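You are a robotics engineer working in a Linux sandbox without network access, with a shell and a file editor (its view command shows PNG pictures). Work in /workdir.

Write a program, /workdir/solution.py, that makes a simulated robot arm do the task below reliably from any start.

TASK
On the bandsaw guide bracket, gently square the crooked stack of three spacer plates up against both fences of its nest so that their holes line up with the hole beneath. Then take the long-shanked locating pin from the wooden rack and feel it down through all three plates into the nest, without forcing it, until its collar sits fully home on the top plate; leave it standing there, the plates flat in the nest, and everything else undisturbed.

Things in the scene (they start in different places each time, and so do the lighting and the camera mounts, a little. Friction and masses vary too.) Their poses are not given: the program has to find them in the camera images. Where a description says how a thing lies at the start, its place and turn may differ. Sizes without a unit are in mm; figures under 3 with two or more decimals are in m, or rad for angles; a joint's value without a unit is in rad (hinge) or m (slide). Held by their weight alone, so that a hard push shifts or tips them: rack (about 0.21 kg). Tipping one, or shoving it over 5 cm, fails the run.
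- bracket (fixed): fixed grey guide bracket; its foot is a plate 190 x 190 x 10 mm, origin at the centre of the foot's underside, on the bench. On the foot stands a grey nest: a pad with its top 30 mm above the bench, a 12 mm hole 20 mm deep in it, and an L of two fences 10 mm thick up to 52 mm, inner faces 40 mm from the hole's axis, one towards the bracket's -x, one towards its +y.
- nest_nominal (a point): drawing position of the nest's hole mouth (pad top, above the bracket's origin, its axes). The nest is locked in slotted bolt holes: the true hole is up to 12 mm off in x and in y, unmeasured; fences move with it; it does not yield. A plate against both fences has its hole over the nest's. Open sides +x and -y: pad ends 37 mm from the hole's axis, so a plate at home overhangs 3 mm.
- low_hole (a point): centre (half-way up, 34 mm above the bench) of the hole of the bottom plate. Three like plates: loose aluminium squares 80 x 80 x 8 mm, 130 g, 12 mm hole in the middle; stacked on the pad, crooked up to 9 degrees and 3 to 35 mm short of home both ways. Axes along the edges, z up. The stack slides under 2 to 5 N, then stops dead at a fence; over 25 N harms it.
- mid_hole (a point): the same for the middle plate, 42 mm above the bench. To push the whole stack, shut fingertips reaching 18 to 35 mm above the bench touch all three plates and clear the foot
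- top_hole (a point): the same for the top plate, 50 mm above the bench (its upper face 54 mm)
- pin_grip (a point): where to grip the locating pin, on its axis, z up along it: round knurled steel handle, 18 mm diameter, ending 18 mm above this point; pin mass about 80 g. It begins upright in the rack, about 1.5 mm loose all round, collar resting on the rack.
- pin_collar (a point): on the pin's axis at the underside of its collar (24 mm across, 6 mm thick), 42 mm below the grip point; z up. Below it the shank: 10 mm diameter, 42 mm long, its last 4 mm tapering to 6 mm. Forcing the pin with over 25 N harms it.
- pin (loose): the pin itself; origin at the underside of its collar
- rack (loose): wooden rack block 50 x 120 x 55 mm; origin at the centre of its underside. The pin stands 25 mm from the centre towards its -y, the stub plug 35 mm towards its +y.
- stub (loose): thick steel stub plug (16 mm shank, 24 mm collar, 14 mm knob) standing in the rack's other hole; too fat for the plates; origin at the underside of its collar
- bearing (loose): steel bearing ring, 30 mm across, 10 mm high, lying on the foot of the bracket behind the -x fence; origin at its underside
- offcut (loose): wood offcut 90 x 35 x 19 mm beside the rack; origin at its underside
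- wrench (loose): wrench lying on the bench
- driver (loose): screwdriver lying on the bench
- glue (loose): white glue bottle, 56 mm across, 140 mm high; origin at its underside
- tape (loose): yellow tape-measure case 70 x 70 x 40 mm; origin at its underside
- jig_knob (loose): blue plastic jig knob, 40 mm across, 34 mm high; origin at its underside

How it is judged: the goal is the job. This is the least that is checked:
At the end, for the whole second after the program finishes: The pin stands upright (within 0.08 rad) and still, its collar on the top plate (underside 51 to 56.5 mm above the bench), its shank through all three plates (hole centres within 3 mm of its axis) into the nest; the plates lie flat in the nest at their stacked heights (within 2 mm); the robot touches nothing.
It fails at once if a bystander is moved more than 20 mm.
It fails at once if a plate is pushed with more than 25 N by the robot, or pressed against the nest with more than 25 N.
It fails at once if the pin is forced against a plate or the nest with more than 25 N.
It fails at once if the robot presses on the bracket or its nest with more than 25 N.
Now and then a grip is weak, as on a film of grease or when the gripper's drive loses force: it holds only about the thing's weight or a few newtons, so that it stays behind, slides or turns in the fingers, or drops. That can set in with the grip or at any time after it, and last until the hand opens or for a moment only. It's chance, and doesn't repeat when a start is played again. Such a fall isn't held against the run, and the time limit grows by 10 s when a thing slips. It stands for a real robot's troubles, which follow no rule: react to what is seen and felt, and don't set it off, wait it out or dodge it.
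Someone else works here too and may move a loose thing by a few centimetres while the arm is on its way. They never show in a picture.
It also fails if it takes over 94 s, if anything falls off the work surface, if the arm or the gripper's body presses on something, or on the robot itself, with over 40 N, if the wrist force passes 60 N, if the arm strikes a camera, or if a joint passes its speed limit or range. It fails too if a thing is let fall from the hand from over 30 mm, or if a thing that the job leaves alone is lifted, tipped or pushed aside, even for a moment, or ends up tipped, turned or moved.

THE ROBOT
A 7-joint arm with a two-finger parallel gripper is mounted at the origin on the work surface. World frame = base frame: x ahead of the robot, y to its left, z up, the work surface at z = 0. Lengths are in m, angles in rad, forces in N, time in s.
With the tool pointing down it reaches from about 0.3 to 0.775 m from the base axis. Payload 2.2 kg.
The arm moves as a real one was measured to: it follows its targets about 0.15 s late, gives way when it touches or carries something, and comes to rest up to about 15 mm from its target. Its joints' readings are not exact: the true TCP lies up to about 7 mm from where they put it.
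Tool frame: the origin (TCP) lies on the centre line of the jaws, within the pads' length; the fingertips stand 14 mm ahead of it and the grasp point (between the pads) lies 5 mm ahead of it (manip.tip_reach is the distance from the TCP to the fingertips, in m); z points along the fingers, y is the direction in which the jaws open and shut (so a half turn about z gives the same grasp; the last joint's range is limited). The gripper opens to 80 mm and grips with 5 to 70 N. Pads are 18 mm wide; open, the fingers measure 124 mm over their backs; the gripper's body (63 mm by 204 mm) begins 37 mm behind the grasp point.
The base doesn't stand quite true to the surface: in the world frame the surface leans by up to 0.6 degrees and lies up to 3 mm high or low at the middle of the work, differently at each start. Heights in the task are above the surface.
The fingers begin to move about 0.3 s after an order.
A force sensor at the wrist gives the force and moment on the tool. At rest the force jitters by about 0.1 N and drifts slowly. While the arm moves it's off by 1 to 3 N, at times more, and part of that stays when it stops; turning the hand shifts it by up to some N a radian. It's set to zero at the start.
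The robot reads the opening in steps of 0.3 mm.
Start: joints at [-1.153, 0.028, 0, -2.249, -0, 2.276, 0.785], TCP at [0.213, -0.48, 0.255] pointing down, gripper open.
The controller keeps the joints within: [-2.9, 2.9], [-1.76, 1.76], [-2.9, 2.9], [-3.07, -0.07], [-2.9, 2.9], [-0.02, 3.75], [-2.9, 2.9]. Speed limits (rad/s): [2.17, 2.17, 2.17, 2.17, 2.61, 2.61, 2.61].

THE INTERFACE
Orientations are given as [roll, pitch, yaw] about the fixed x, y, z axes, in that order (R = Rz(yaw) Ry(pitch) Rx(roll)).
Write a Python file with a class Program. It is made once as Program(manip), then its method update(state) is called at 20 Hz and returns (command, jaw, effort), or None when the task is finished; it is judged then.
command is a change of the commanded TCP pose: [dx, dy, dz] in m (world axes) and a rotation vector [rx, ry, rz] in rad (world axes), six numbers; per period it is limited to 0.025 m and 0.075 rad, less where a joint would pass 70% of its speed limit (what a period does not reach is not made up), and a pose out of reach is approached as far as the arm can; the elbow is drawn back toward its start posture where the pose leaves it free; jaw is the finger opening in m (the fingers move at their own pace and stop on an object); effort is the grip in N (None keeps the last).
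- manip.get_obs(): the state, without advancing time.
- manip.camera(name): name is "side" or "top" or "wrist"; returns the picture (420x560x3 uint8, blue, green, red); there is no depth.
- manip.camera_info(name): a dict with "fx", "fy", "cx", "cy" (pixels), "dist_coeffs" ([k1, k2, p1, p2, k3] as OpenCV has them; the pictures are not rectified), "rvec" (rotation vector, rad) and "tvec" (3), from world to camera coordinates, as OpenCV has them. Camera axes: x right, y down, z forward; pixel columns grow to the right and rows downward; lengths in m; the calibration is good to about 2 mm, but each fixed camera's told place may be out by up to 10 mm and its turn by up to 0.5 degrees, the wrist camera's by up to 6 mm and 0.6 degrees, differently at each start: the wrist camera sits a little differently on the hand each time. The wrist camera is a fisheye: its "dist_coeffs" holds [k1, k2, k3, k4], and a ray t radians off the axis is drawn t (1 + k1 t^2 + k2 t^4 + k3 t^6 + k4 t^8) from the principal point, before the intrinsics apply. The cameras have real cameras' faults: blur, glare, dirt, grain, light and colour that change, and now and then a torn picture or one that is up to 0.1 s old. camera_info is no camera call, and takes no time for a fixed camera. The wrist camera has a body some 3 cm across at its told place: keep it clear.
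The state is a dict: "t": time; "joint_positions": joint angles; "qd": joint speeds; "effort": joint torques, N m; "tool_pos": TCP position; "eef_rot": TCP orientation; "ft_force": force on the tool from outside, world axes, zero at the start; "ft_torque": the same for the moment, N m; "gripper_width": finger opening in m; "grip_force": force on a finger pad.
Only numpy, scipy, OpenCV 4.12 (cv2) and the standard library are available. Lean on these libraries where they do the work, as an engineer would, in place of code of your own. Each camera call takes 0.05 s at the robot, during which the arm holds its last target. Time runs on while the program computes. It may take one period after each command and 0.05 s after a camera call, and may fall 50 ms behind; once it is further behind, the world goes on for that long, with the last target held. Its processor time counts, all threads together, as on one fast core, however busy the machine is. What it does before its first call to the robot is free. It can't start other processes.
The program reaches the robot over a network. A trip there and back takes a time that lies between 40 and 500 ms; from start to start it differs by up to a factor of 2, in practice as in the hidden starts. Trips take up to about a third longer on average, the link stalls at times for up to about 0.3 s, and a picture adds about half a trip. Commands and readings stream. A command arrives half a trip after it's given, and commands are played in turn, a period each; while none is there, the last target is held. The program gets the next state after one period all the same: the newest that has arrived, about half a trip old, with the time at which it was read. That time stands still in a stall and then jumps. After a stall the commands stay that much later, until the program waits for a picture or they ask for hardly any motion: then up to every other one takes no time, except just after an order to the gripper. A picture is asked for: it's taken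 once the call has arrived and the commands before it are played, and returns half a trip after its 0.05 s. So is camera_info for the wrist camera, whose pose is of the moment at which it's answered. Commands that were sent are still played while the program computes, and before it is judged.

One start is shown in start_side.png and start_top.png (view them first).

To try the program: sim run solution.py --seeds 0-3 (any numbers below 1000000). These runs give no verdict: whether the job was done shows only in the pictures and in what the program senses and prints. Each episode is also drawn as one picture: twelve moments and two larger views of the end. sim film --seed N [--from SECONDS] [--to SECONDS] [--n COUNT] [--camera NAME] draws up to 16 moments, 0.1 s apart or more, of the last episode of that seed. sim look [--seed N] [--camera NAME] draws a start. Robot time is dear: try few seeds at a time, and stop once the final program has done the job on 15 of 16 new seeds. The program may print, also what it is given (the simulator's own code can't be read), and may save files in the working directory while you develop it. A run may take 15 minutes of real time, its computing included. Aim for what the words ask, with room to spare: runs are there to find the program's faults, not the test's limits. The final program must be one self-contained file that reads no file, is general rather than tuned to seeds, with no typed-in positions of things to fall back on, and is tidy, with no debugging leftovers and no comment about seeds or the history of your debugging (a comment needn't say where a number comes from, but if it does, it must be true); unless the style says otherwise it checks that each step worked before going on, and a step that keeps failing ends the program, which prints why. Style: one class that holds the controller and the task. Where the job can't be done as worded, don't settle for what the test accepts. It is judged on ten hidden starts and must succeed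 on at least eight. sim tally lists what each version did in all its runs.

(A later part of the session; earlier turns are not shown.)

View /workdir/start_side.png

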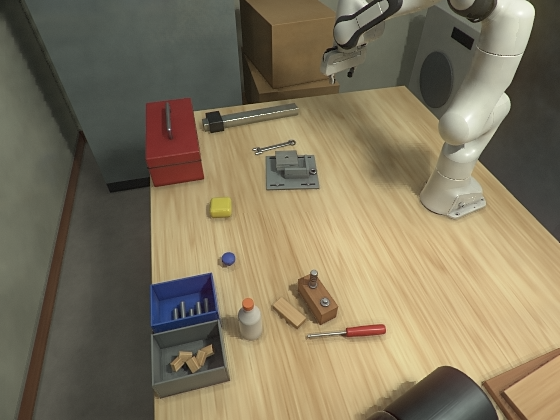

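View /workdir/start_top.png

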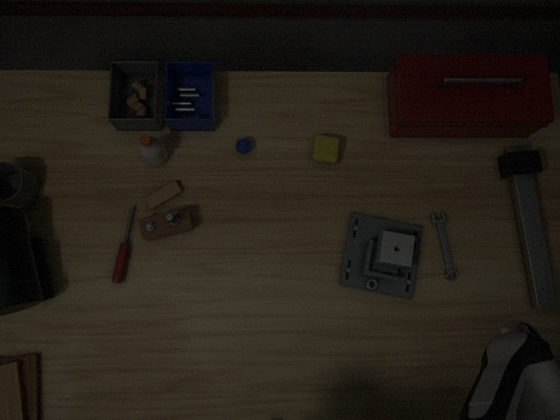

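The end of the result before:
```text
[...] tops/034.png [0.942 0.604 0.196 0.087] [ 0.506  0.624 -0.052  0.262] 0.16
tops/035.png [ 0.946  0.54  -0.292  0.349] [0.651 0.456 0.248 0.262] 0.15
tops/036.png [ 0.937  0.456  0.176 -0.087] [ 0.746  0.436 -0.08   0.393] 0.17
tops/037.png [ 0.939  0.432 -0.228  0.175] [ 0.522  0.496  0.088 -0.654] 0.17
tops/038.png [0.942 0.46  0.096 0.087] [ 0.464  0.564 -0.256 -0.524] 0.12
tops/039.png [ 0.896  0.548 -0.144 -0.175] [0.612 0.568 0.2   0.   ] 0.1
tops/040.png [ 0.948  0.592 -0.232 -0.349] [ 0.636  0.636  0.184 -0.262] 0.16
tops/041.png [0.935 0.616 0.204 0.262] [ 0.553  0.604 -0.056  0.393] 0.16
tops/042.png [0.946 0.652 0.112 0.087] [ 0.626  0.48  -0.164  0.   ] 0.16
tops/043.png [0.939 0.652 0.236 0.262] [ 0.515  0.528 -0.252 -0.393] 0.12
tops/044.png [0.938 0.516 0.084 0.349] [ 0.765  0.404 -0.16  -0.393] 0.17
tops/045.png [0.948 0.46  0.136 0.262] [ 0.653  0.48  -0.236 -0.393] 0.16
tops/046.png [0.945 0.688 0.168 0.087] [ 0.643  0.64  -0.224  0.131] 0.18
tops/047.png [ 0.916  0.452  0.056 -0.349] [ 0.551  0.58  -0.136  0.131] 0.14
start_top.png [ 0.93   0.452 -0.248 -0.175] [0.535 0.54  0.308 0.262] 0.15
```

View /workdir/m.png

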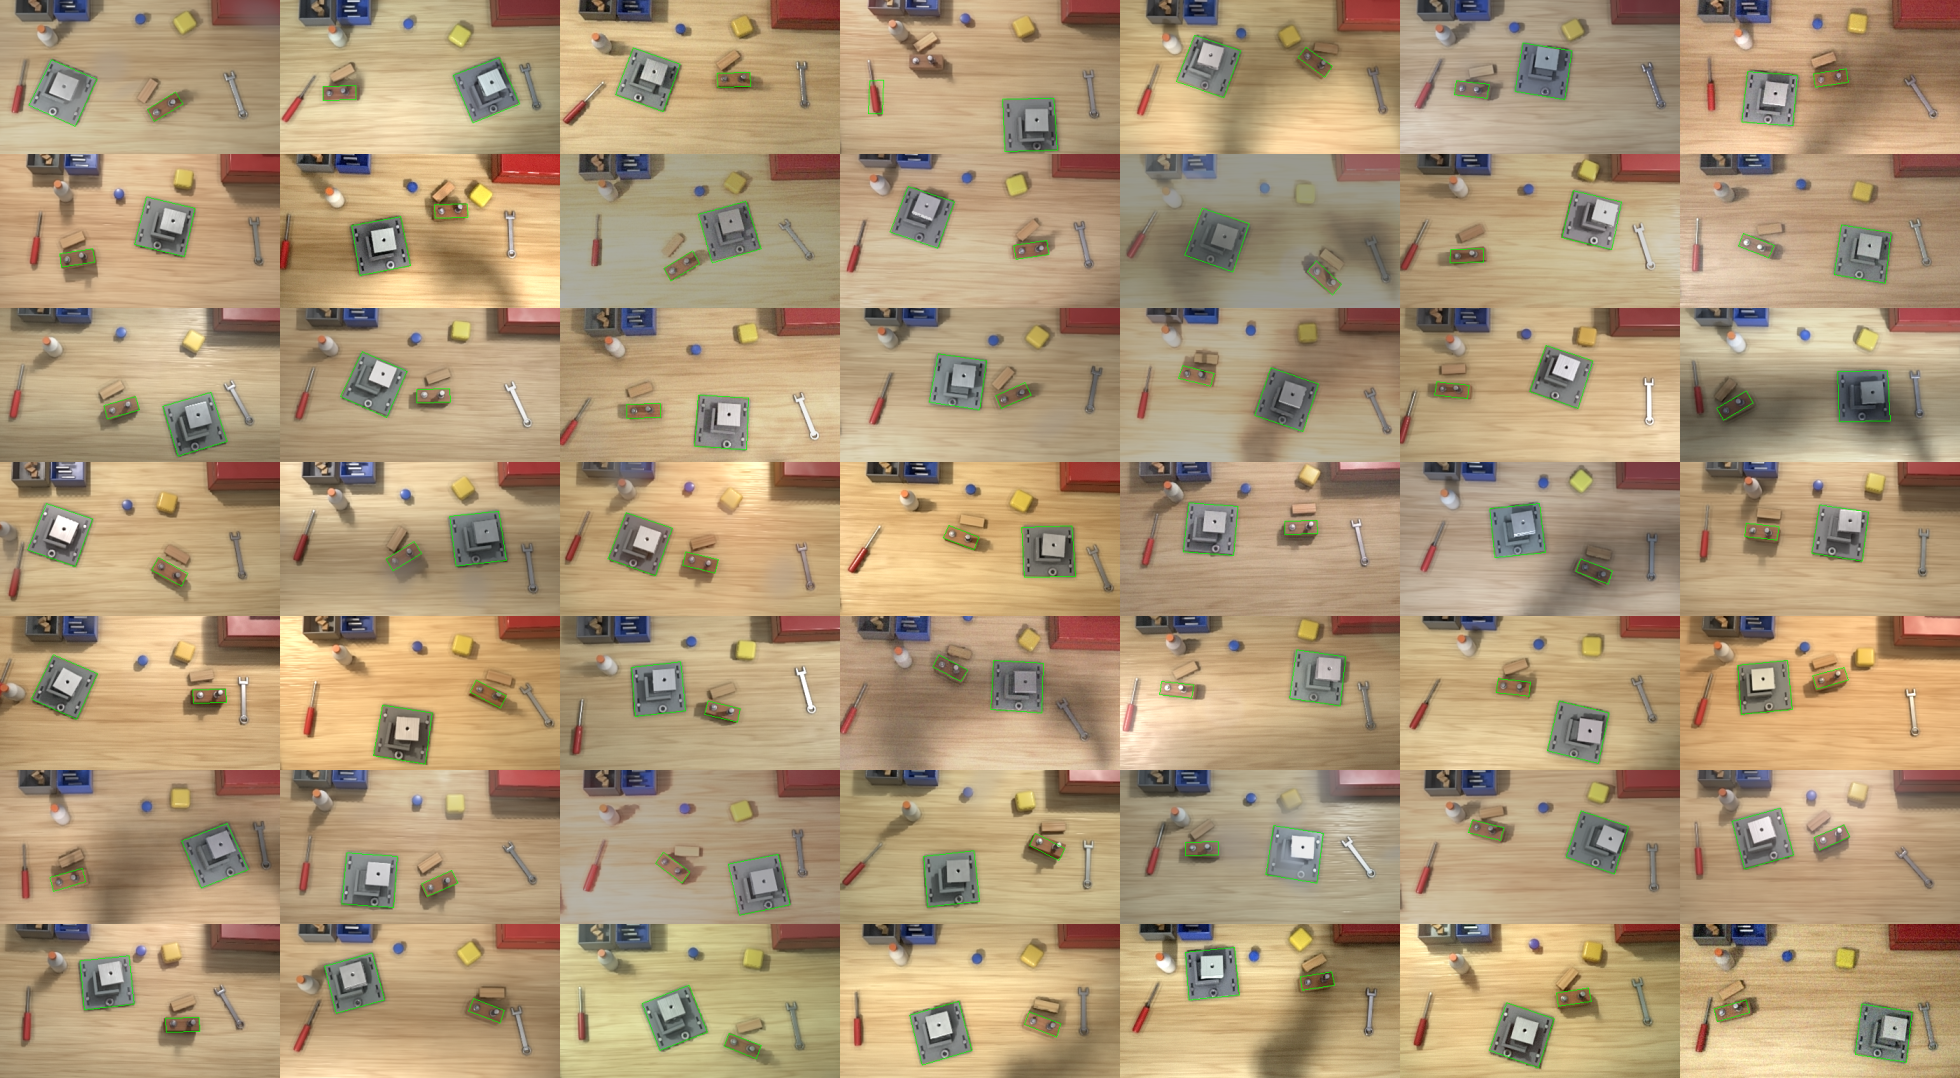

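```bash
cd /workdir; (cat <<'E'
import pickle,time
E
sed '/^if __name__/,$d' vis0.py; cat <<'E'
def down(yaw): return Rot.from_euler('xyz',[np.pi,0,yaw])
class Program:
    def __init__(s,m):
        s.m=m; s.log=[]; s.pics=[]; st=m.get_obs(); s.p=st['tool_pos'].copy(); s.R=Rot.from_euler('xyz',st['eef_rot']); s.jaw=.08; s.g=s.run(); s.st=st
    def update(s,st):
        s.st=st
        try: p,R=next(s.g)
        except StopIteration:
            pickle.dump((s.log,s.pics),open('d/p1_%d.pkl'%(time.time()*1000),'wb')); return None
        c=np.r_[p-s.p,(R*s.R.inv()).as_rotvec()]; s.p=np.array(p); s.R=R
        s.log.append((st,s.p,R.as_rotvec()))
        return c,s.jaw,30
    def move(s,p,yaw,T,hold=.8):
        p0,R0=s.p,s.R; w=(down(yaw)*R0.inv()).as_rotvec(); n=int(T*20)
        for i in range(1,n+1):
            u=i/n; u=u*u*(3-2*u); yield p0+(np.array(p)-p0)*u,Rot.from_rotvec(w*u)*R0
        for i in range(int(hold*20)): yield s.p,s.R
    def snap(s,tag,c='wrist'):
        im=s.m.camera(c); info=s.m.camera_info(c); s.pics.append((tag,im,info,s.st,s.m.get_obs())); return im,info
    def run(s):
        b,r=detect(*s.snap('top','top')); print(b,r)
        B=np.array([b[1],b[2],0]); a=b[3]; Rb=rz(a)
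        yield from s.move(B+Rb@[-.02,0,0]+[0,0,.2],a,2.5,1.5); s.snap('b0')
        s.jaw=0
        yield from s.move(B+Rb@[-.02,0,0]+[0,0,.13],a,1); s.snap('b1')
        yield from s.move(B+Rb@[0,-.04,0]+[0,0,.13],a+np.pi/2,2); s.snap('b2')
        yield from s.move(B+Rb@[0,-.04,0]+[0,0,.13],a,2); s.snap('b3')
        for d in ([.002,0,0],[.002,0,0],[0,.002,0],[0,.002,0],[0,0,.002],[0,0,.002]):
            yield from s.move(s.p+d,a,.05,.7)
        for d in ([-.02,0,0],[0,-.02,0],[0,0,-.02]):
            yield from s.move(s.p+d,a,1.5,.5)
        s.jaw=.08
        yield from s.move(s.p+[0,0,.1],a,1,0)
        P=np.array([r[1],r[2],0])+rz(r[3])@[0,-.025,0]
        yield from s.move(P+[0,0,.2],r[3],2); s.snap('r0')
        yield from s.move(P+[0,0,.145],r[3],1); s.snap('r1')
E
) > p1.py; sim run p1.py --seeds 0-1
```

```text
seed 0: ran (30.2 s, 0.08 s of it while the program computed)
  peaks (forces smoothed over 0.04 s; joint_speed as a share of its limit): {'wrist_N': 1.37, 'joint_speed': 0.47}
  printed:
    (np.float32(0.9221042), np.float64(0.5360000000000003), np.float64(0.25600000000000067), np.float64(-0.4363323129985824)) (np.float32(0.8111197), np.float64(0.47200000000000025), np.float64(-0.11599999999999966), np.float64(0.5235987755982988))
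seed 1: ran (29.97 s, 0.08 s of it while the program computed)
  peaks (forces smoothed over 0.04 s; joint_speed as a share of its limit): {'wrist_N': 1.51, 'joint_speed': 0.43}
  printed:
    (np.float32(0.93735945), np.float64(0.5240000000000002), np.float64(-0.2599999999999998), np.float64(0.3490658503988659)) (np.float32(0.71214914), np.float64(0.5160000000000002), np.float64(0.2800000000000007), np.float64(0.0))
seed 0 drawn, picture: /workdir/pics/film_4_0.png
seed 1 drawn, picture: /workdir/pics/film_4_1.png
2 run
```

```bash
cd /workdir; python3 -c "import matplotlib; print(matplotlib.__version__)"; cat > a1.py <<'E'
import pickle,glob,numpy as np,cv2
from scipy.spatial.transform import Rotation as R
np.set_printoptions(precision=1,suppress=True,linewidth=200)
out=[]
for n,f in enumerate(sorted(glob.glob('d/p1*'))):
    log,pics=pickle.load(open(f,'rb'))
    for i,(st,p,r) in enumerate(log):
        if (n==0 and i%3==0) or (n==1 and i%12==0): print('%.2f'%st['t'],p*1e3,(st['tool_pos']-p)*1e3,(R.from_euler('xyz',st['eef_rot'])*R.from_rotvec(r).inv()).as_rotvec()*1e3,st['ft_force'],'%.1f'%(st['gripper_width']*1e3))
    print([(p[0],p[3]['t'],p[4]['t']) for p in pics])
    out+=[p[1] for p in pics[1:]]
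cv2.imwrite('m.png',np.vstack([np.hstack(out[k:k+3]) for k in range(0,12,3)]))
E
python3 a1.py
```

View /workdir/m.png

```text
0.00 [ 213.4 -478.9  253.1] [-0.4 -0.9  0.1] [ 0.   0.  -0.8] [0. 0. 0.] 80.6
0.33 [ 218.5 -466.3  252.2] [ -5.5 -13.5   1. ] [  0.   0. -13.] [-0.1  0.1 -0.1] 80.6
0.48 [ 229.3 -440.1  250.3] [-15.2 -38.4   2. ] [  1.8   0.8 -35.5] [-0.6 -0.8  0.4] 80.6
0.63 [ 244.7 -402.4  247.7] [-21.9 -62.7  -0.8] [ 15.1   7.3 -45.7] [-1.4  0.  -0.9] 79.9
0.78 [ 264.1 -355.   244.3] [-25.2 -79.6  -1.4] [ 29.2  18.2 -51.2] [-2.2 -1.   0.2] 79.9
0.93 [ 286.7 -299.9  240.3] [-28.2 -91.3   0.9] [ 34.6  28.4 -60.5] [-0.8 -1.5 -1.8] 79.9
1.08 [ 311.6 -239.1  236. ] [-30.9 -98.7   2.5] [ 34.5  33.1 -68.9] [-0.9  1.5  0.9] 79.9
1.23 [ 338.1 -174.3  231.4] [ -33.3 -102.7    3.4] [ 31.1  36.4 -74.8] [-0.3  0.5 -0.3] 79.9
1.38 [ 365.4 -107.7  226.6] [ -35.7 -103.7    4.7] [ 23.5  37.6 -77.9] [0.7 2.3 0.4] 79.9
1.53 [392.7 -41.  221.8] [ -38.6 -102.4    6.5] [ 11.8  34.3 -78.5] [-1.7  1.2 -1.1] 79.9
1.68 [419.3  23.7 217.2] [-42.6 -99.5   8.6] [ -3.3  24.2 -77.1] [-0.6 -0.3 -0.7] 79.9
1.83 [444.2  84.6 212.9] [-48.2 -95.3  11.4] [-20.9   5.9 -73.8] [-0.8  0.6 -0.1] 79.9
1.98 [466.8 139.7 208.9] [-49.  -87.3  15. ] [-18.  -10.5 -71.1] [-0.9 -0.4  0.3] 79.9
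2.13 [486.2 187.1 205.5] [-46.2 -78.3  16.3] [-18.  -16.4 -61.9] [-1.5  0.6  1.1] 79.9
2.28 [501.6 224.8 202.8] [-39.5 -65.7  15.1] [-11.1 -19.9 -49.1] [0.9 2.1 0.8] 79.9
2.43 [512.3 250.9 201. ] [-29.7 -46.9  11.6] [  6.5 -26.2 -32.2] [ 0.1  1.1 -1.6] 79.9
2.58 [517.5 263.6 200.1] [-18.6 -25.5   6.4] [ 22.2 -26.2 -12.4] [-1.   0.6  0.1] 79.9
2.73 [517.9 264.5 200. ] [-8.1 -5.7  1.5] [ 26.5 -17.7   7.4] [ 0.3  1.5 -1.6] 79.9
2.88 [517.9 264.5 200. ] [-2.6  1.7 -1.5] [ 25.  -11.   14.2] [-0.4  0.  -0.2] 79.9
3.03 [517.9 264.5 200. ] [-0.6  0.5 -2.4] [ 17.8 -12.1  12.3] [-0.3 -0.3  0.2] 79.9
3.18 [517.9 264.5 200. ] [ 0.4  0.  -3.4] [ 11.4 -14.3  12.3] [-0.7 -0.3 -0.4] 79.9
3.33 [517.9 264.5 200. ] [ 1.1  0.1 -4.3] [  5.4 -16.5  12.9] [-0.8 -0.1 -0.2] 79.9
3.48 [517.9 264.5 200. ] [ 1.7  0.3 -5. ] [  2.8 -16.6   9.2] [-1.1  0.4 -0. ] 79.9
3.63 [517.9 264.5 200. ] [ 2.1  0.5 -5.5] [  1.4 -16.2   4.1] [-1.2 -0.1 -0.6] 79.9
3.78 [517.9 264.5 200. ] [ 2.1  0.5 -5.5] [ -0.  -16.4  -1. ] [-0.9 -0.2 -0.1] 79.9
3.93 [517.9 264.5 200. ] [ 2.1  0.5 -5.2] [ -1.5 -16.9  -5.6] [-1.1  0.1 -0.4] 79.9
4.08 [517.9 264.5 200. ] [ 2.1  0.5 -5.2] [ -2.4 -16.8  -7.5] [-1.   0.  -0.1] 79.9
4.39 [517.9 264.5 198. ] [ 2.   0.4 -3.2] [ -3.8 -16.5  -7.9] [-1.   0.2 -0.3] 79.9
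4.54 [517.9 264.5 189.1] [2.  0.5 5.9] [ -4.2 -16.7  -8. ] [-0.7  0.4 -0.1] 79.9
4.69 [517.9 264.5 175.4] [ 2.1 -0.4 18.6] [ -6.9 -15.9  -8.5] [-1.  -0.4  0.6] 79.9
4.84 [517.9 264.5 159.8] [-0.5 -1.8 26.7] [-15.4  -4.8  -7.8] [-0.8 -0.3  0.5] 68.5
4.99 [517.9 264.5 145.1] [-3.  -2.6 26.4] [-21.2  10.5  -7.4] [ 0.3 -0.   0.3] 53.6
5.14 [517.9 264.5 134.3] [-3.  -2.4 20.1] [-18.6  15.5  -8.2] [-2.5 -0.9 -2.4] 38.4
5.29 [517.9 264.5 130. ] [-2.6 -2.   9.8] [-16.2  17.2  -8.9] [-0.2 -0.6 -0.8] 23.5
5.44 [517.9 264.5 130. ] [-2.4 -1.8  0.9] [-15.9  16.5  -8.6] [-1.  -0.2 -0.3] 8.7
5.59 [517.9 264.5 130. ] [-1.9 -1.8 -1.1] [-17.8  13.4  -7.9] [-1.   0.1  0.2] 0.3
5.74 [517.9 264.5 130. ] [-1.7 -1.8 -1.3] [-19.8  11.1  -7.7] [-0.5 -0.2  0.1] 0.3
5.89 [517.9 264.5 130. ] [-1.6 -1.7 -1.7] [-20.3  10.8  -7.8] [-0.8 -0.1 -0. ] 0.3
6.04 [517.9 264.5 130. ] [-1.6 -1.8 -2. ] [-20.2  10.9  -7.9] [-0.6 -0.  -0.1] 0.3
6.36 [517.9 264.1 130. ] [-1.5 -1.3 -2.4] [-20.2  10.7 -19.1] [-0.6  0.1 -0.3] 0.3
6.51 [517.9 262.5 130. ] [-1.6  0.3 -2.5] [-20.6  10.1 -73.7] [-1.2 -0.1 -0.2] 0.3
6.66 [518.  259.8 130. ] [-1.3  2.3 -2.5] [ -21.1    9.5 -145.9] [ 0.1  0.3 -0.1] 0.3
6.81 [518.1 256.2 130. ] [-0.8  4.6 -2.6] [ -22.2    8.4 -211.2] [-0.7 -0.6 -0.3] 0.3
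6.96 [518.2 251.9 130. ] [-0.1  7.2 -2.7] [ -23.     7.7 -264.2] [-1.6 -0.2  0.3] 0.3
7.11 [518.3 247.1 130. ] [ 1.7  7.9 -2.8] [ -23.2    7.6 -304.5] [-1.3  0.7  0.6] 0.3
7.26 [518.5 242.1 130. ] [ 2.7  7.9 -3.6] [ -21.6   10.6 -330.6] [-1.2  0.6 -0.5] 0.3
7.41 [518.6 237.1 130. ] [ 2.9  8.8 -4.2] [ -16.6   14.7 -341.8] [-1.6  0.7  0.2] 0.3
7.56 [518.8 232.3 130. ] [ 2.8  9.  -4.1] [ -11.3   18.2 -338.1] [-0.7  0.2 -0.5] 0.3
7.71 [518.9 228.  130. ] [ 2.7  8.4 -3.8] [  -8.4   19.8 -318. ] [-1.5  0.4 -0.3] 0.3
7.86 [519.  224.4 130. ] [ 2.7  7.5 -3.7] [  -6.6   20.5 -282.1] [-0.3 -0.6  1.1] 0.3
8.01 [519.  221.7 130. ] [ 2.6  6.3 -3.7] [  -5.    21.  -231.2] [-1.7 -1.6 -0.5] 0.3
8.15 [519.1 220.1 130. ] [ 2.6  4.8 -3.7] [  -3.5   21.4 -171.3] [-2.1 -1.8 -0.3] 0.3
8.31 [519.1 219.7 130. ] [ 2.6  2.9 -3.6] [ -2.4  21.4 -86.9] [-1.3 -1.6 -0. ] 0.3
8.46 [519.1 219.7 130. ] [ 2.3  2.4 -3.5] [ -2.   21.1 -36.7] [-1.4 -1.1  0.1] 0.3
8.61 [519.1 219.7 130. ] [ 2.1  2.4 -3.5] [ -1.7  20.8 -20.7] [-1.1 -1.4 -0.4] 0.3
8.76 [519.1 219.7 130. ] [ 2.1  2.1 -3.5] [ -1.8  20.5 -15.7] [-0.6 -0.9 -0.1] 0.3
8.91 [519.1 219.7 130. ] [ 2.5  1.2 -3.7] [ -4.   19.3 -13.1] [-1.1 -1.4 -0. ] 0.3
9.06 [519.1 219.7 130. ] [ 2.6  1.1 -3.8] [ -7.5  17.5 -10.7] [-1.5 -1.4 -0.1] 0.3
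9.38 [519.1 219.7 130. ] [ 2.8  1.  -3.7] [-11.2  15.6  17. ] [-1.1 -1.2  0.1] 0.3
9.53 [519.1 219.7 130. ] [ 2.8  0.8 -3.7] [-10.1  16.2  84. ] [-1.1 -1.1 -0.3] 0.3
9.68 [519.1 219.7 130. ] [ 3.1  0.1 -3.9] [ -5.8  18.2 174.7] [-0.8 -1.9  0.6] 0.3
9.82 [519.1 219.7 130. ] [ 3.2 -0.2 -3.9] [ -4.2  18.8 246.6] [-0.5 -1.  -0.1] 0.3
9.97 [519.1 219.7 130. ] [ 3.1  0.3 -3.9] [ -4.8  18.5 297.1] [-2.6 -0.5 -0.3] 0.3
10.12 [519.1 219.7 130. ] [ 3.   0.4 -3.9] [ -6.   18.2 330.9] [-0.8 -0.2 -0.9] 0.3
10.28 [519.1 219.7 130. ] [ 3.   0.2 -3.9] [ -7.3  18.  349.5] [-2.3 -1.5 -0. ] 0.3
10.43 [519.1 219.7 130. ] [ 3.   0.2 -3.9] [ -8.8  17.9 353.1] [-0.9 -0.4  0.1] 0.3
10.57 [519.1 219.7 130. ] [ 3.   0.1 -3.9] [-10.3  17.7 341.9] [-1.3 -0.9  0.7] 0.3
10.72 [519.1 219.7 130. ] [ 3.   0.1 -3.9] [-11.7  17.3 315.7] [-0.4 -0.8  0.4] 0.3
10.87 [519.1 219.7 130. ] [ 3.   0.  -3.8] [-12.8  16.8 283. ] [-2.1 -1.  -0.2] 0.3
11.03 [519.1 219.7 130. ] [ 2.9  0.  -3.7] [-14.   16.1 218.8] [-0.6 -0.9  0.4] 0.3
11.18 [519.1 219.7 130. ] [ 2.9 -0.1 -3.6] [-14.9  15.3 147.9] [-1.9  0.3 -0.5] 0.3
11.32 [519.1 219.7 130. ] [ 2.8 -0.1 -3.6] [-15.5  14.6  74.3] [-1.7 -0.4 -0.2] 0.3
11.47 [519.1 219.7 130. ] [ 2.8 -0.2 -3.6] [-15.7  14.4  39.5] [-0.7  0.  -1. ] 0.3
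11.62 [519.1 219.7 130. ] [ 2.8 -0.2 -3.6] [-15.8  14.4  30.3] [-0.9  0.1  0.1] 0.3
11.78 [519.1 219.7 130. ] [ 2.8 -0.2 -3.6] [-15.8  14.3  27.6] [-0.6  0.1 -0. ] 0.3
11.93 [519.1 219.7 130. ] [ 2.8 -0.2 -3.6] [-15.8  14.3  26.4] [-0.7  0.  -0.1] 0.3
12.07 [521.1 219.7 130. ] [ 0.8 -0.1 -3.6] [-15.8  14.3  25.5] [-0.6  0.2 -0.2] 0.3
12.38 [521.1 219.7 130. ] [ 0.8 -0.2 -3.6] [-15.8  14.3  24.4] [-0.7  0.3 -0.2] 0.3
12.54 [521.1 219.7 130. ] [ 0.8 -0.2 -3.6] [-15.8  14.3  24.3] [-0.6  0.3 -0.1] 0.3
12.69 [521.1 219.7 130. ] [ 1.  -0.6 -3.6] [-15.8  14.3  23.7] [-0.7  0.1 -0.2] 0.3
12.84 [521.1 219.7 130. ] [ 1.  -0.6 -3.6] [-15.2  14.6  23. ] [-0.6  0.2 -0. ] 0.3
12.99 [523.1 219.7 130. ] [-1.1 -0.4 -3.7] [-14.1  15.1  22.4] [-0.6 -0.1  0. ] 0.3
13.14 [523.1 219.7 130. ] [-1.2 -0.4 -3.7] [-13.1  15.7  21.8] [-0.5  0.1  0. ] 0.3
13.29 [523.1 219.7 130. ] [-0.9 -0.9 -3.8] [-12.2  16.   20.3] [-0.7 -0.2 -0.4] 0.3
13.44 [523.1 219.7 130. ] [-0.9 -1.  -3.8] [-11.1  16.4  19.8] [-1.1  0.1 -0. ] 0.3
13.59 [523.1 219.7 130. ] [-1.  -0.7 -3.8] [-10.2  16.7  20. ] [-1.  -0.  -0.2] 0.3
13.74 [523.1 221.7 130. ] [-1.  -2.6 -3.9] [-9.3 17.  19.6] [-0.9 -0.1 -0.1] 0.3
13.89 [523.1 221.7 130. ] [-1.1 -2.5 -3.9] [-8.5 17.3 19.3] [-0.8 -0.3 -0.2] 0.3
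14.04 [523.1 221.7 130. ] [-1.7 -0.7 -3.9] [-7.1 17.3 18.9] [-1.   0.5 -0.2] 0.3
14.19 [523.1 221.7 130. ] [-1.9 -0.2 -3.9] [-6.6 17.4 18.6] [-0.9  0.1 -0. ] 0.3
14.34 [523.1 221.7 130. ] [-1.7 -0.6 -3.9] [-6.  17.7 17.6] [-1.  -0.  -0.1] 0.3
14.49 [523.1 223.7 130. ] [-1.7 -2.6 -3.9] [-5.3 17.9 17.3] [-0.8  0.  -0.1] 0.3
14.64 [523.1 223.7 130. ] [-1.8 -2.3 -3.9] [-4.6 18.2 17.2] [-0.8 -0.5 -0.3] 0.3
14.79 [523.1 223.7 130. ] [-2.2 -0.5 -3.7] [-3.5 17.9 17.1] [-0.8  0.1  0. ] 0.3
14.94 [523.1 223.7 130. ] [-2.3 -0.1 -3.6] [-3.6 17.7 17. ] [-0.9 -0.2 -0.1] 0.3
15.09 [523.1 223.7 130. ] [-2.1 -0.6 -3.6] [-3.7 17.7 16.8] [-0.9  0.   0. ] 0.3
15.24 [523.1 223.7 132. ] [-2.1 -0.5 -5.6] [-3.6 17.8 16.8] [-0.7 -0.  -0. ] 0.3
15.39 [523.1 223.7 132. ] [-2.1 -0.4 -5.6] [-3.6 17.7 16.8] [-0.9 -0.4 -0.2] 0.3
15.54 [523.1 223.7 132. ] [-1.5 -0.2 -4.4] [-2.7 15.4 16.8] [-1.  -0.4 -0.1] 0.3
15.69 [523.1 223.7 132. ] [-1.3 -0.1 -3.8] [-2.2 14.5 16.8] [-0.6 -0.1 -0.2] 0.3
15.84 [523.1 223.7 132. ] [-1.3 -0.1 -3.8] [-2.2 14.5 16.9] [-0.5  0.1 -0.3] 0.3
15.99 [523.1 223.7 134. ] [-1.3 -0.1 -5.8] [-2.2 14.5 16.9] [-0.6  0.  -0.1] 0.3
16.14 [523.1 223.7 134. ] [-1.3 -0.1 -5.7] [-2.2 14.4 16.9] [-0.5  0.1 -0.4] 0.3
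16.29 [523.1 223.7 134. ] [-0.9  0.1 -4.5] [-1.4 12.5 16.9] [-0.6 -0.3 -0. ] 0.3
16.44 [523.1 223.7 134. ] [-0.7  0.3 -3.8] [-0.9 11.4 17. ] [-1.1 -0.1 -0.1] 0.3
16.59 [523.1 223.7 134. ] [-0.6  0.2 -3.8] [-0.9 11.4 16.9] [-0.9 -0.  -0.2] 0.3
16.74 [523.  223.7 134. ] [-0.6  0.2 -3.9] [-0.8 11.4 16.9] [-0.9  0.  -0.1] 0.3
16.89 [522.1 223.7 134. ] [ 0.3  0.2 -3.8] [-0.9 11.4 17. ] [-0.8 -0.  -0.2] 0.3
17.04 [520.3 223.7 134. ] [ 2.1  0.3 -3.9] [-0.8 11.5 16.9] [-1.  -0.2  0.1] 0.3
17.19 [517.9 223.7 134. ] [ 4.3  0.8 -3.8] [-0.8 11.4 17. ] [-0.8 -0.1 -0.1] 0.3
17.34 [515.1 223.7 134. ] [ 6.7  1.6 -3.9] [-0.7 11.6 16.9] [-0.7 -0.2 -0.3] 0.3
17.49 [512.1 223.7 134. ] [ 8.2  2.  -4.5] [-1.4 13.7 16.8] [-0.6 -0.2 -0.6] 0.3
17.64 [509.2 223.7 134. ] [ 8.1  1.8 -4.8] [-2.4 16.7 16.7] [-0.4  0.4 -0.8] 0.3
17.79 [506.6 223.7 134. ] [ 7.5  1.6 -4.5] [-3.1 19.3 16.6] [-0.8 -0.1  0.1] 0.3
17.94 [504.6 223.7 134. ] [ 6.3  1.4 -4.2] [-3.8 21.7 16.5] [-0.7  0.4  0.3] 0.3
18.09 [503.4 223.7 134. ] [ 4.8  1.1 -4. ] [-4.5 23.8 16.3] [-1.  -0.   0.3] 0.3
18.23 [503.1 223.7 134. ] [ 3.3  1.  -3.9] [-4.5 24.2 16.3] [-1.1 -0.5 -0.4] 0.3
18.39 [503.1 223.7 134. ] [ 2.2  0.9 -3.8] [-4.4 23.9 16.2] [-0.7 -0.2  0. ] 0.3
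18.54 [503.1 223.7 134. ] [ 2.1  0.8 -3.7] [-4.3 23.6 16.2] [-0.7 -0.3  0.1] 0.3
18.69 [503.1 223.7 134. ] [ 2.1  0.8 -3.7] [-4.3 23.6 16.1] [-0.7 -0.3 -0. ] 0.3
18.84 [503.1 223.2 134. ] [ 2.1  1.4 -3.7] [-4.4 23.5 16.2] [-0.8 -0.3 -0.1] 0.3
18.99 [503.1 221.7 134. ] [ 2.1  2.9 -3.7] [-4.4 23.5 16.2] [-0.6 -0.4 -0.1] 0.3
19.14 [503.1 219.4 134. ] [ 1.9  5.  -3.9] [-4.5 23.7 16. ] [-0.8 -0.2 -0. ] 0.3
19.29 [503.1 216.7 134. ] [ 1.8  6.2 -4. ] [-4.7 23.7 14. ] [-1.   0.  -0.4] 0.3
19.44 [503.1 213.7 134. ] [ 1.9  6.5 -4. ] [-5.1 23.7 10.1] [-0.9  0.3 -0.4] 0.3
19.59 [503.1 210.8 134. ] [ 1.9  6.7 -4. ] [-5.5 23.6  6.1] [-0.5  0.6 -0.2] 0.3
19.73 [503.1 208.1 134. ] [ 1.8  6.7 -4. ] [-5.8 23.4  2.4] [-1.   0.2  0.2] 0.3
19.89 [503.1 205.8 134. ] [ 1.8  6.  -4. ] [-6.1 23.3 -1.8] [-1.2 -0.1 -0.2] 0.3
20.04 [503.1 204.3 134. ] [ 1.7  5.1 -3.9] [-6.4 23.1 -5.4] [-1.   0.1 -0. ] 0.3
20.19 [503.1 203.7 134. ] [ 1.6  3.8 -3.9] [-6.6 22.9 -8. ] [-0.7  0.1  0.2] 0.3
20.34 [503.1 203.7 134. ] [ 1.5  2.6 -3.8] [-6.7 22.7 -9.5] [-0.6 -0.2 -0.2] 0.3
20.49 [503.1 203.7 134. ] [ 1.4  2.4 -3.8] [-6.7 22.5 -9.7] [-0.8 -0.1 -0.2] 0.3
20.64 [503.1 203.7 134. ] [ 1.5  2.4 -3.7] [-6.7 22.4 -9.6] [-0.5 -0.2 -0.1] 0.3
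20.79 [503.1 203.7 133.7] [ 1.5  2.4 -3.5] [-6.9 22.4 -9.5] [-0.5 -0.1 -0.2] 0.3
20.94 [503.1 203.7 132.5] [ 1.5  2.4 -2.3] [-6.9 22.3 -9.3] [-0.6 -0.2 -0.2] 0.3
21.09 [503.1 203.7 130.5] [ 1.3  2.3 -0.5] [-7.  22.3 -9.3] [-0.3 -0.1 -0.1] 0.3
21.24 [503.1 203.7 127.9] [0.7 2.  1.4] [-7.  22.  -9.2] [-0.4  0.   0.2] 0.3
21.39 [503.1 203.7 125. ] [-0.2  1.6  3.2] [-6.9 21.6 -9.2] [-0.9  0.3  0.1] 0.3
21.54 [503.1 203.7 122. ] [-1.2  1.1  5. ] [-6.7 20.9 -9.2] [-1.   0.4  0.1] 0.3
21.69 [503.1 203.7 119.2] [-2.1  0.7  6.2] [-6.6 20.2 -9.2] [-1.   0.3  0.1] 0.3
21.84 [503.1 203.7 116.8] [-2.4  0.6  5.8] [-6.7 19.9 -9.1] [-0.2  0.4  0.4] 0.3
21.99 [503.1 203.7 115. ] [-2.4  0.5  4.4] [-6.8 19.8 -9.2] [-0.9 -0.   0.3] 0.3
22.14 [503.1 203.7 114.1] [-2.4  0.5  2.9] [-6.9 19.5 -9.2] [-0.5  0.2 -0.2] 0.3
22.28 [503.1 203.7 114. ] [-2.3  0.5  1.6] [-6.9 19.3 -9.1] [-0.9  0.2 -0.2] 0.3
22.44 [503.1 203.7 114. ] [-2.3  0.5  1.1] [-6.9 19.  -9. ] [-0.7  0.3 -0.1] 0.3
22.59 [503.1 203.7 114. ] [-2.3  0.5  1.1] [-6.9 18.9 -9. ] [-0.7  0.2  0.1] 0.3
22.74 [503.1 203.7 114.7] [-2.2  0.4  0.4] [-6.9 18.8 -9. ] [-0.7  0.2  0. ] 0.3
22.89 [503.1 203.7 124.4] [-2.2  0.4 -9.3] [-7.  18.8 -8.9] [-0.6  0.3  0. ] 0.3
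23.04 [503.1 203.7 142.2] [ -2.    0.5 -26.8] [-6.7 18.  -8.8] [-1.  -0.2 -0.4] 0.3
23.19 [503.1 203.7 164. ] [  1.2   1.9 -40.7] [-0.9  4.1 -8.4] [-2.4  0.2 -1.7] 7.3
23.34 [503.1 203.7 185.8] [  5.1   3.6 -42.7] [  7.7 -15.4  -8.1] [-0.3  0.5 -0.2] 21.8
23.49 [503.1 203.7 203.6] [  5.1   3.8 -35.5] [ 10.3 -18.7  -7.8] [-1.   1.4 -0.2] 37.0
23.64 [503.1 203.7 213.3] [  3.8   3.5 -22.3] [ 11.4 -18.9  -7.4] [-1.4  0.7 -0.4] 51.9
23.78 [503.  201.3 213.9] [ 2.7  5.4 -8. ] [ 11.7 -18.2 -14.1] [0.3 0.8 1.3] 66.1
23.94 [502.3 189.1 213.4] [ 2.3 17.  -1.3] [ 11.3 -16.6 -48.4] [-0.3  0.4  0.4] 78.9
24.09 [501.2 168.2 212.5] [ 4.3 33.1 -0.9] [  8.1 -13.4 -99.3] [-1.3  1.1 -0.2] 79.9
24.24 [499.6 140.5 211.4] [ 8.1 45.5 -2.6] [   4.7   -6.9 -142.2] [1.3 1.1 0.4] 79.9
24.39 [497.9 107.6 210.1] [10.3 52.2 -3.9] [  -0.8    1.7 -176.3] [-2.   0.9 -0.5] 79.9
24.54 [495.9  71.2 208.6] [10.5 56.5 -2.8] [  -4.7    8.7 -200.7] [-1.2 -0.5  1.6] 79.9
24.69 [493.8  33.  207. ] [ 9.2 58.4 -1.4] [  -6.9   15.9 -215.9] [-2.   1.2 -0.4] 79.9
24.84 [491.7  -5.1 205.4] [ 7.5 57.9 -0.6] [  -7.4   23.  -221.8] [ 0.9  0.2 -1.5] 79.9
24.99 [489.7 -41.5 203.9] [ 6.3 55.2 -0.2] [  -5.8   24.7 -218.2] [-2.4 -2.  -0.5] 79.9
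25.13 [487.9 -74.4 202.6] [ 5.4 52.1 -0. ] [  -4.5   23.5 -210.6] [-1.5 -1.2 -0.1] 79.9
25.29 [ 486.4 -102.1  201.5] [ 3.6 42.7  0.5] [  -3.5   21.6 -181.5] [-0.8 -1.  -0.2] 79.9
25.44 [ 485.3 -123.   200.6] [ 0.8 33.1  1.7] [  -3.    18.5 -148.3] [-1.4 -0.8 -1. ] 79.9
25.59 [ 484.6 -135.2  200.1] [-2.7 21.4  2.5] [  -2.8   15.  -105.6] [-0.2 -1.9 -0.8] 79.9
25.74 [ 484.5 -137.7  200. ] [-5.7  7.9  2.1] [ -3.2  12.5 -55.5] [-2.2 -0.7  0.8] 79.9
25.89 [ 484.5 -137.7  200. ] [-6.2  0.1  1.6] [ -4.1  12.4 -24.2] [-1.4 -0.9 -0.2] 79.9
26.04 [ 484.5 -137.7  200. ] [-5.4  0.2  1.2] [ -4.3  12.8 -14.3] [-1.3 -1.1  0.2] 79.9
26.19 [ 484.5 -137.7  200. ] [-5.   1.7  1.1] [ -3.8  12.9 -11.3] [-1.4 -0.7 -0.3] 79.9
26.34 [ 484.5 -137.7  200. ] [-5.   1.3  1. ] [ -3.3  12.8 -11.7] [-1.2 -1.1 -0.3] 79.9
26.49 [ 484.5 -137.7  200. ] [-5.1  1.1  1. ] [ -2.8  12.7 -12. ] [-1.3 -0.9 -0. ] 79.9
26.81 [ 484.5 -137.7  196.7] [-5.   1.2  4.4] [ -2.   12.5 -11.8] [-1.5 -1.1 -0.3] 79.9
26.92 [ 484.5 -137.7  188.1] [-5.   1.2 12.8] [ -1.9  12.6 -11.9] [-1.4 -0.9 -0.2] 79.9
26.92 [ 484.5 -137.7  176.6] [-5.   1.2 24.3] [ -1.9  12.6 -11.9] [-1.4 -0.9 -0.2] 79.9
27.26 [ 484.5 -137.7  164.4] [-4.5  0.9 30.2] [ -3.   15.4 -11.7] [-0.9 -0.5 -0.3] 79.9
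27.41 [ 484.5 -137.7  153.6] [-4.   0.7 37.7] [ -4.   15.7 -11.1] [-1.3 -0.7  0.6] 79.9
27.56 [ 484.5 -137.7  146.5] [-3.4  0.2 34. ] [-6.3 18.7 -9.7] [-1.2 -0.5 -0.1] 79.9
27.71 [ 484.5 -137.7  145. ] [-3.1 -0.1 21.1] [-7.9 21.7 -8.7] [-1.7 -0.4  0.2] 79.9
27.86 [ 484.5 -137.7  145. ] [-2.5 -0.3  9.3] [-8.3 22.6 -8.2] [-1.4 -0.9 -0.1] 79.9
28.01 [ 484.5 -137.7  145. ] [-2.1 -0.4  2. ] [-8.4 22.3 -8. ] [-1.1 -0.5 -0.5] 79.9
28.16 [ 484.5 -137.7  145. ] [-1.8 -0.5  0.1] [-8.2 21.3 -8.2] [-1.1 -0.5 -0. ] 79.9
28.31 [ 484.5 -137.7  145. ] [-1.6 -0.5  0.1] [-7.5 20.2 -8.4] [-1.3 -0.6 -0. ] 79.9
28.46 [ 484.5 -137.7  145. ] [-1.6 -0.4  0.1] [-6.6 19.9 -8.5] [-1.3 -0.6 -0.1] 79.9
[('top', 0.0, 0.1), ('b0', 4.1833, 4.3417), ('b1', 6.1417, 6.3083), ('b2', 9.1083, 9.275), ('b3', 12.075, 12.2417), ('r0', 26.5417, 26.7083), ('r1', 28.5083, 28.8833)]
0.00 [ 213.3 -479.5  253.1] [-0.3 -0.3  0.1] [ 0.   0.  -1.8] [0. 0. 0.] 80.6
0.78 [ 262.  -444.1  244.3] [-27.4 -21.8   5.3] [   7.9    4.2 -171.9] [-0.2  0.  -1. ] 79.9
1.38 [ 359.1 -373.3  226.6] [-40.1 -27.8   9.2] [  16.    11.2 -258.3] [1.5 1.1 1. ] 79.9
1.98 [ 456.2 -302.5  208.9] [-40.5 -19.8   8.8] [  13.2    1.5 -241.1] [0.2 1.5 0.4] 79.9
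2.58 [ 504.9 -267.1  200.1] [-15.   -3.1   3.2] [ 12.3   0.3 -93.3] [ 0.8  2.2 -0.3] 79.9
3.18 [ 505.2 -266.8  200. ] [-3.4  1.8  0. ] [  9.3  -0.1 -18.1] [0.2 1.1 0.1] 79.9
3.78 [ 505.2 -266.8  200. ] [-3.4  1.1 -0.4] [  1.1   4.6 -13.7] [ 0.3  1.5 -0.2] 79.9
4.53 [ 505.2 -266.8  189.1] [-3.5  0.3 10.2] [ -5.8   8.4 -10.4] [ 0.1  1.3 -0.2] 79.9
5.14 [ 505.2 -266.8  134.3] [-2.8  0.4 19.6] [  6.7  18.6 -10.7] [0.7 0.6 0.4] 38.4
5.73 [ 505.2 -266.8  130. ] [-1.6 -0.1 -0.8] [  5.1  15.8 -10.5] [-0.   1.2  0.2] 0.3
6.51 [ 506.6 -268.2  130. ] [-3.  1. -1.] [  1.4  17.2 -74.8] [0.1 0.9 0.1] 0.3
7.11 [ 517.8 -278.8  130. ] [-9.9  7.2  2.2] [  -2.9    6.  -308.2] [-0.7  2.7  0.6] 0.3
7.71 [ 531.7 -291.9  130. ] [-7.1  6.9  0.6] [   2.4  -17.8 -318.1] [-0.1  0.9  0.2] 0.3
8.31 [ 537.7 -297.6  130. ] [-2.2  2.6 -0.2] [  0.8 -17.5 -87.7] [-1.3  1.7  0.3] 0.3
8.90 [ 537.7 -297.6  130. ] [-1.4  1.  -0.6] [ -0.2 -16.1 -15.6] [-1.1  1.  -0.1] 0.3
9.67 [ 537.7 -297.6  130. ] [-1.9 -0.6 -1.6] [ -4.4 -11.9 172.5] [-0.3  1.   0.1] 0.3
10.27 [ 537.7 -297.6  130. ] [-1.1 -0.8 -2.7] [ -3.9  -9.7 347.3] [0.6 0.4 1.3] 0.3
10.87 [ 537.7 -297.6  130. ] [-0.8 -1.  -2.1] [ -6.8  -9.3 272.6] [-1.2  1.4  0.3] 0.3
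11.47 [ 537.7 -297.6  130. ] [-0.5 -1.3 -1.2] [ -7.8 -11.2  37.6] [ 0.6  0.8 -0.2] 0.3
12.06 [ 539.7 -297.6  130. ] [-2.5 -1.2 -1.2] [ -7.7 -11.2  22.2] [ 0.3  0.8 -0.1] 0.3
12.83 [ 539.7 -297.6  130. ] [-1.   0.4 -1.1] [ -2.1 -15.3  18.1] [0.  1.1 0.2] 0.3
13.43 [ 541.7 -297.6  130. ] [-0.9  1.3 -0. ] [  0.1 -19.6  16.5] [0.2 1.2 0.1] 0.3
14.03 [ 541.7 -295.6  130. ] [-0.3  0.7 -0.3] [  0.8 -19.2  16.5] [ 0.3  1.1 -0. ] 0.3
14.63 [ 541.7 -293.6  130. ] [-0.3 -1.2 -0.4] [  0.8 -18.8  16.3] [ 0.   0.9 -0.1] 0.3
15.23 [ 541.7 -293.6  132. ] [ 0.4  0.1 -2.5] [  1.  -18.5  16.3] [0.  0.9 0. ] 0.3
15.83 [ 541.7 -293.6  132. ] [ 0.5  0.2 -2.5] [  1.  -18.5  16.3] [ 0.1  0.8 -0. ] 0.3
16.43 [ 541.7 -293.6  134. ] [ 1.6 -0.4 -3.4] [ -0.3 -20.8  16.3] [0.1 1.  0. ] 0.3
17.03 [ 538.9 -293.6  134. ] [ 4.2 -0.5 -3.5] [ -0.3 -20.7  16.4] [0.1 0.9 0.2] 0.3
17.63 [ 527.8 -293.6  134. ] [11.3 -3.5 -5.2] [  0.9 -16.2  10.9] [ 0.   1.  -0.2] 0.3
18.23 [ 521.7 -293.6  134. ] [ 6.4 -2.9 -4.6] [ 5.3 -7.   4.7] [0.1 0.8 0.4] 0.3
18.83 [ 521.7 -294.1  134. ] [ 5.2 -1.9 -4.4] [ 6.1 -6.2  5.1] [0.1 0.9 0.1] 0.3
19.43 [ 521.7 -303.6  134. ] [ 2.8  3.4 -4.4] [ 5.1 -5.6 -1. ] [ 0.4  0.9 -0. ] 0.3
20.03 [ 521.7 -313.   134. ] [-0.1  3.4 -2.4] [  0.9  -9.  -14.1] [-0.1  0.9 -0. ] 0.3
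20.63 [ 521.7 -313.6  134. ] [-0.4  1.2 -1.4] [ -0.9 -10.8 -17.2] [ 0.3  0.9 -0.1] 0.3
21.23 [ 521.7 -313.6  127.9] [-0.5  1.2  4.5] [ -0.6 -10.6 -16.7] [ 0.1  0.8 -0.1] 0.3
21.83 [ 521.7 -313.6  116.8] [-3.7  3.   5.1] [  8.1   4.5 -16.4] [0.4 1.1 0.6] 0.3
22.43 [ 521.7 -313.6  114. ] [-4.2  3.2  1.1] [ 11.    9.7 -16.1] [0.3 0.9 0.2] 0.3
23.03 [ 521.7 -313.6  142.2] [ -2.6   2.3 -25.4] [  8.8   6.1 -15.6] [-0.1  1.5 -0.5] 0.3
23.63 [ 521.7 -313.6  213.3] [  5.3  -1.8 -21.4] [ -6.4 -25.8 -14.5] [-0.8  0.5  0.1] 51.9
24.23 [ 520.6 -208.2  211.4] [  9.6 -75.2  -4.5] [ 14.9 -12.   61. ] [-0.8 -0.2  0.2] 79.9
24.83 [518.2  34.2 205.4] [  7.3 -93.1  -0.6] [27.3 24.3 99.4] [ 0.5  1.7 -1.3] 79.9
25.43 [516.2 230.6 200.6] [ -9.6 -56.7   6. ] [ 8.5  3.8 73.4] [-0.9  0.8  1.4] 79.9
26.03 [516. 255. 200.] [-2.   0.7 -1.1] [18.2 -9.9 19.3] [0.6 0.2 0.1] 79.9
26.80 [516.  255.  196.7] [-0.4 -0.9  1.5] [  5.5 -15.6  19. ] [0.1 0.5 0.2] 79.9
27.40 [516.  255.  153.6] [-3.8 -3.  19.5] [-9.8 13.5 18.5] [0.3 1.2 0.3] 79.9
28.00 [516. 255. 145.] [-2.2 -2.1 -0.5] [-9.9 14.  18.5] [0.3 0.8 0.1] 79.9
[('top', 0.0, 0.1), ('b0', 4.1833, 4.3417), ('b1', 6.1417, 6.3083), ('b2', 9.1083, 9.2667), ('b3', 12.0583, 12.2333), ('r0', 26.5333, 26.7), ('r1', 28.5, 28.6583)]
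Traceback (most recent call last):
  File "<string>", line 1, in <module>
    import matplotlib; print(matplotlib.__version__)
    ^^^^^^^^^^^^^^^^^
ModuleNotFoundError: No module named 'matplotlib'
```

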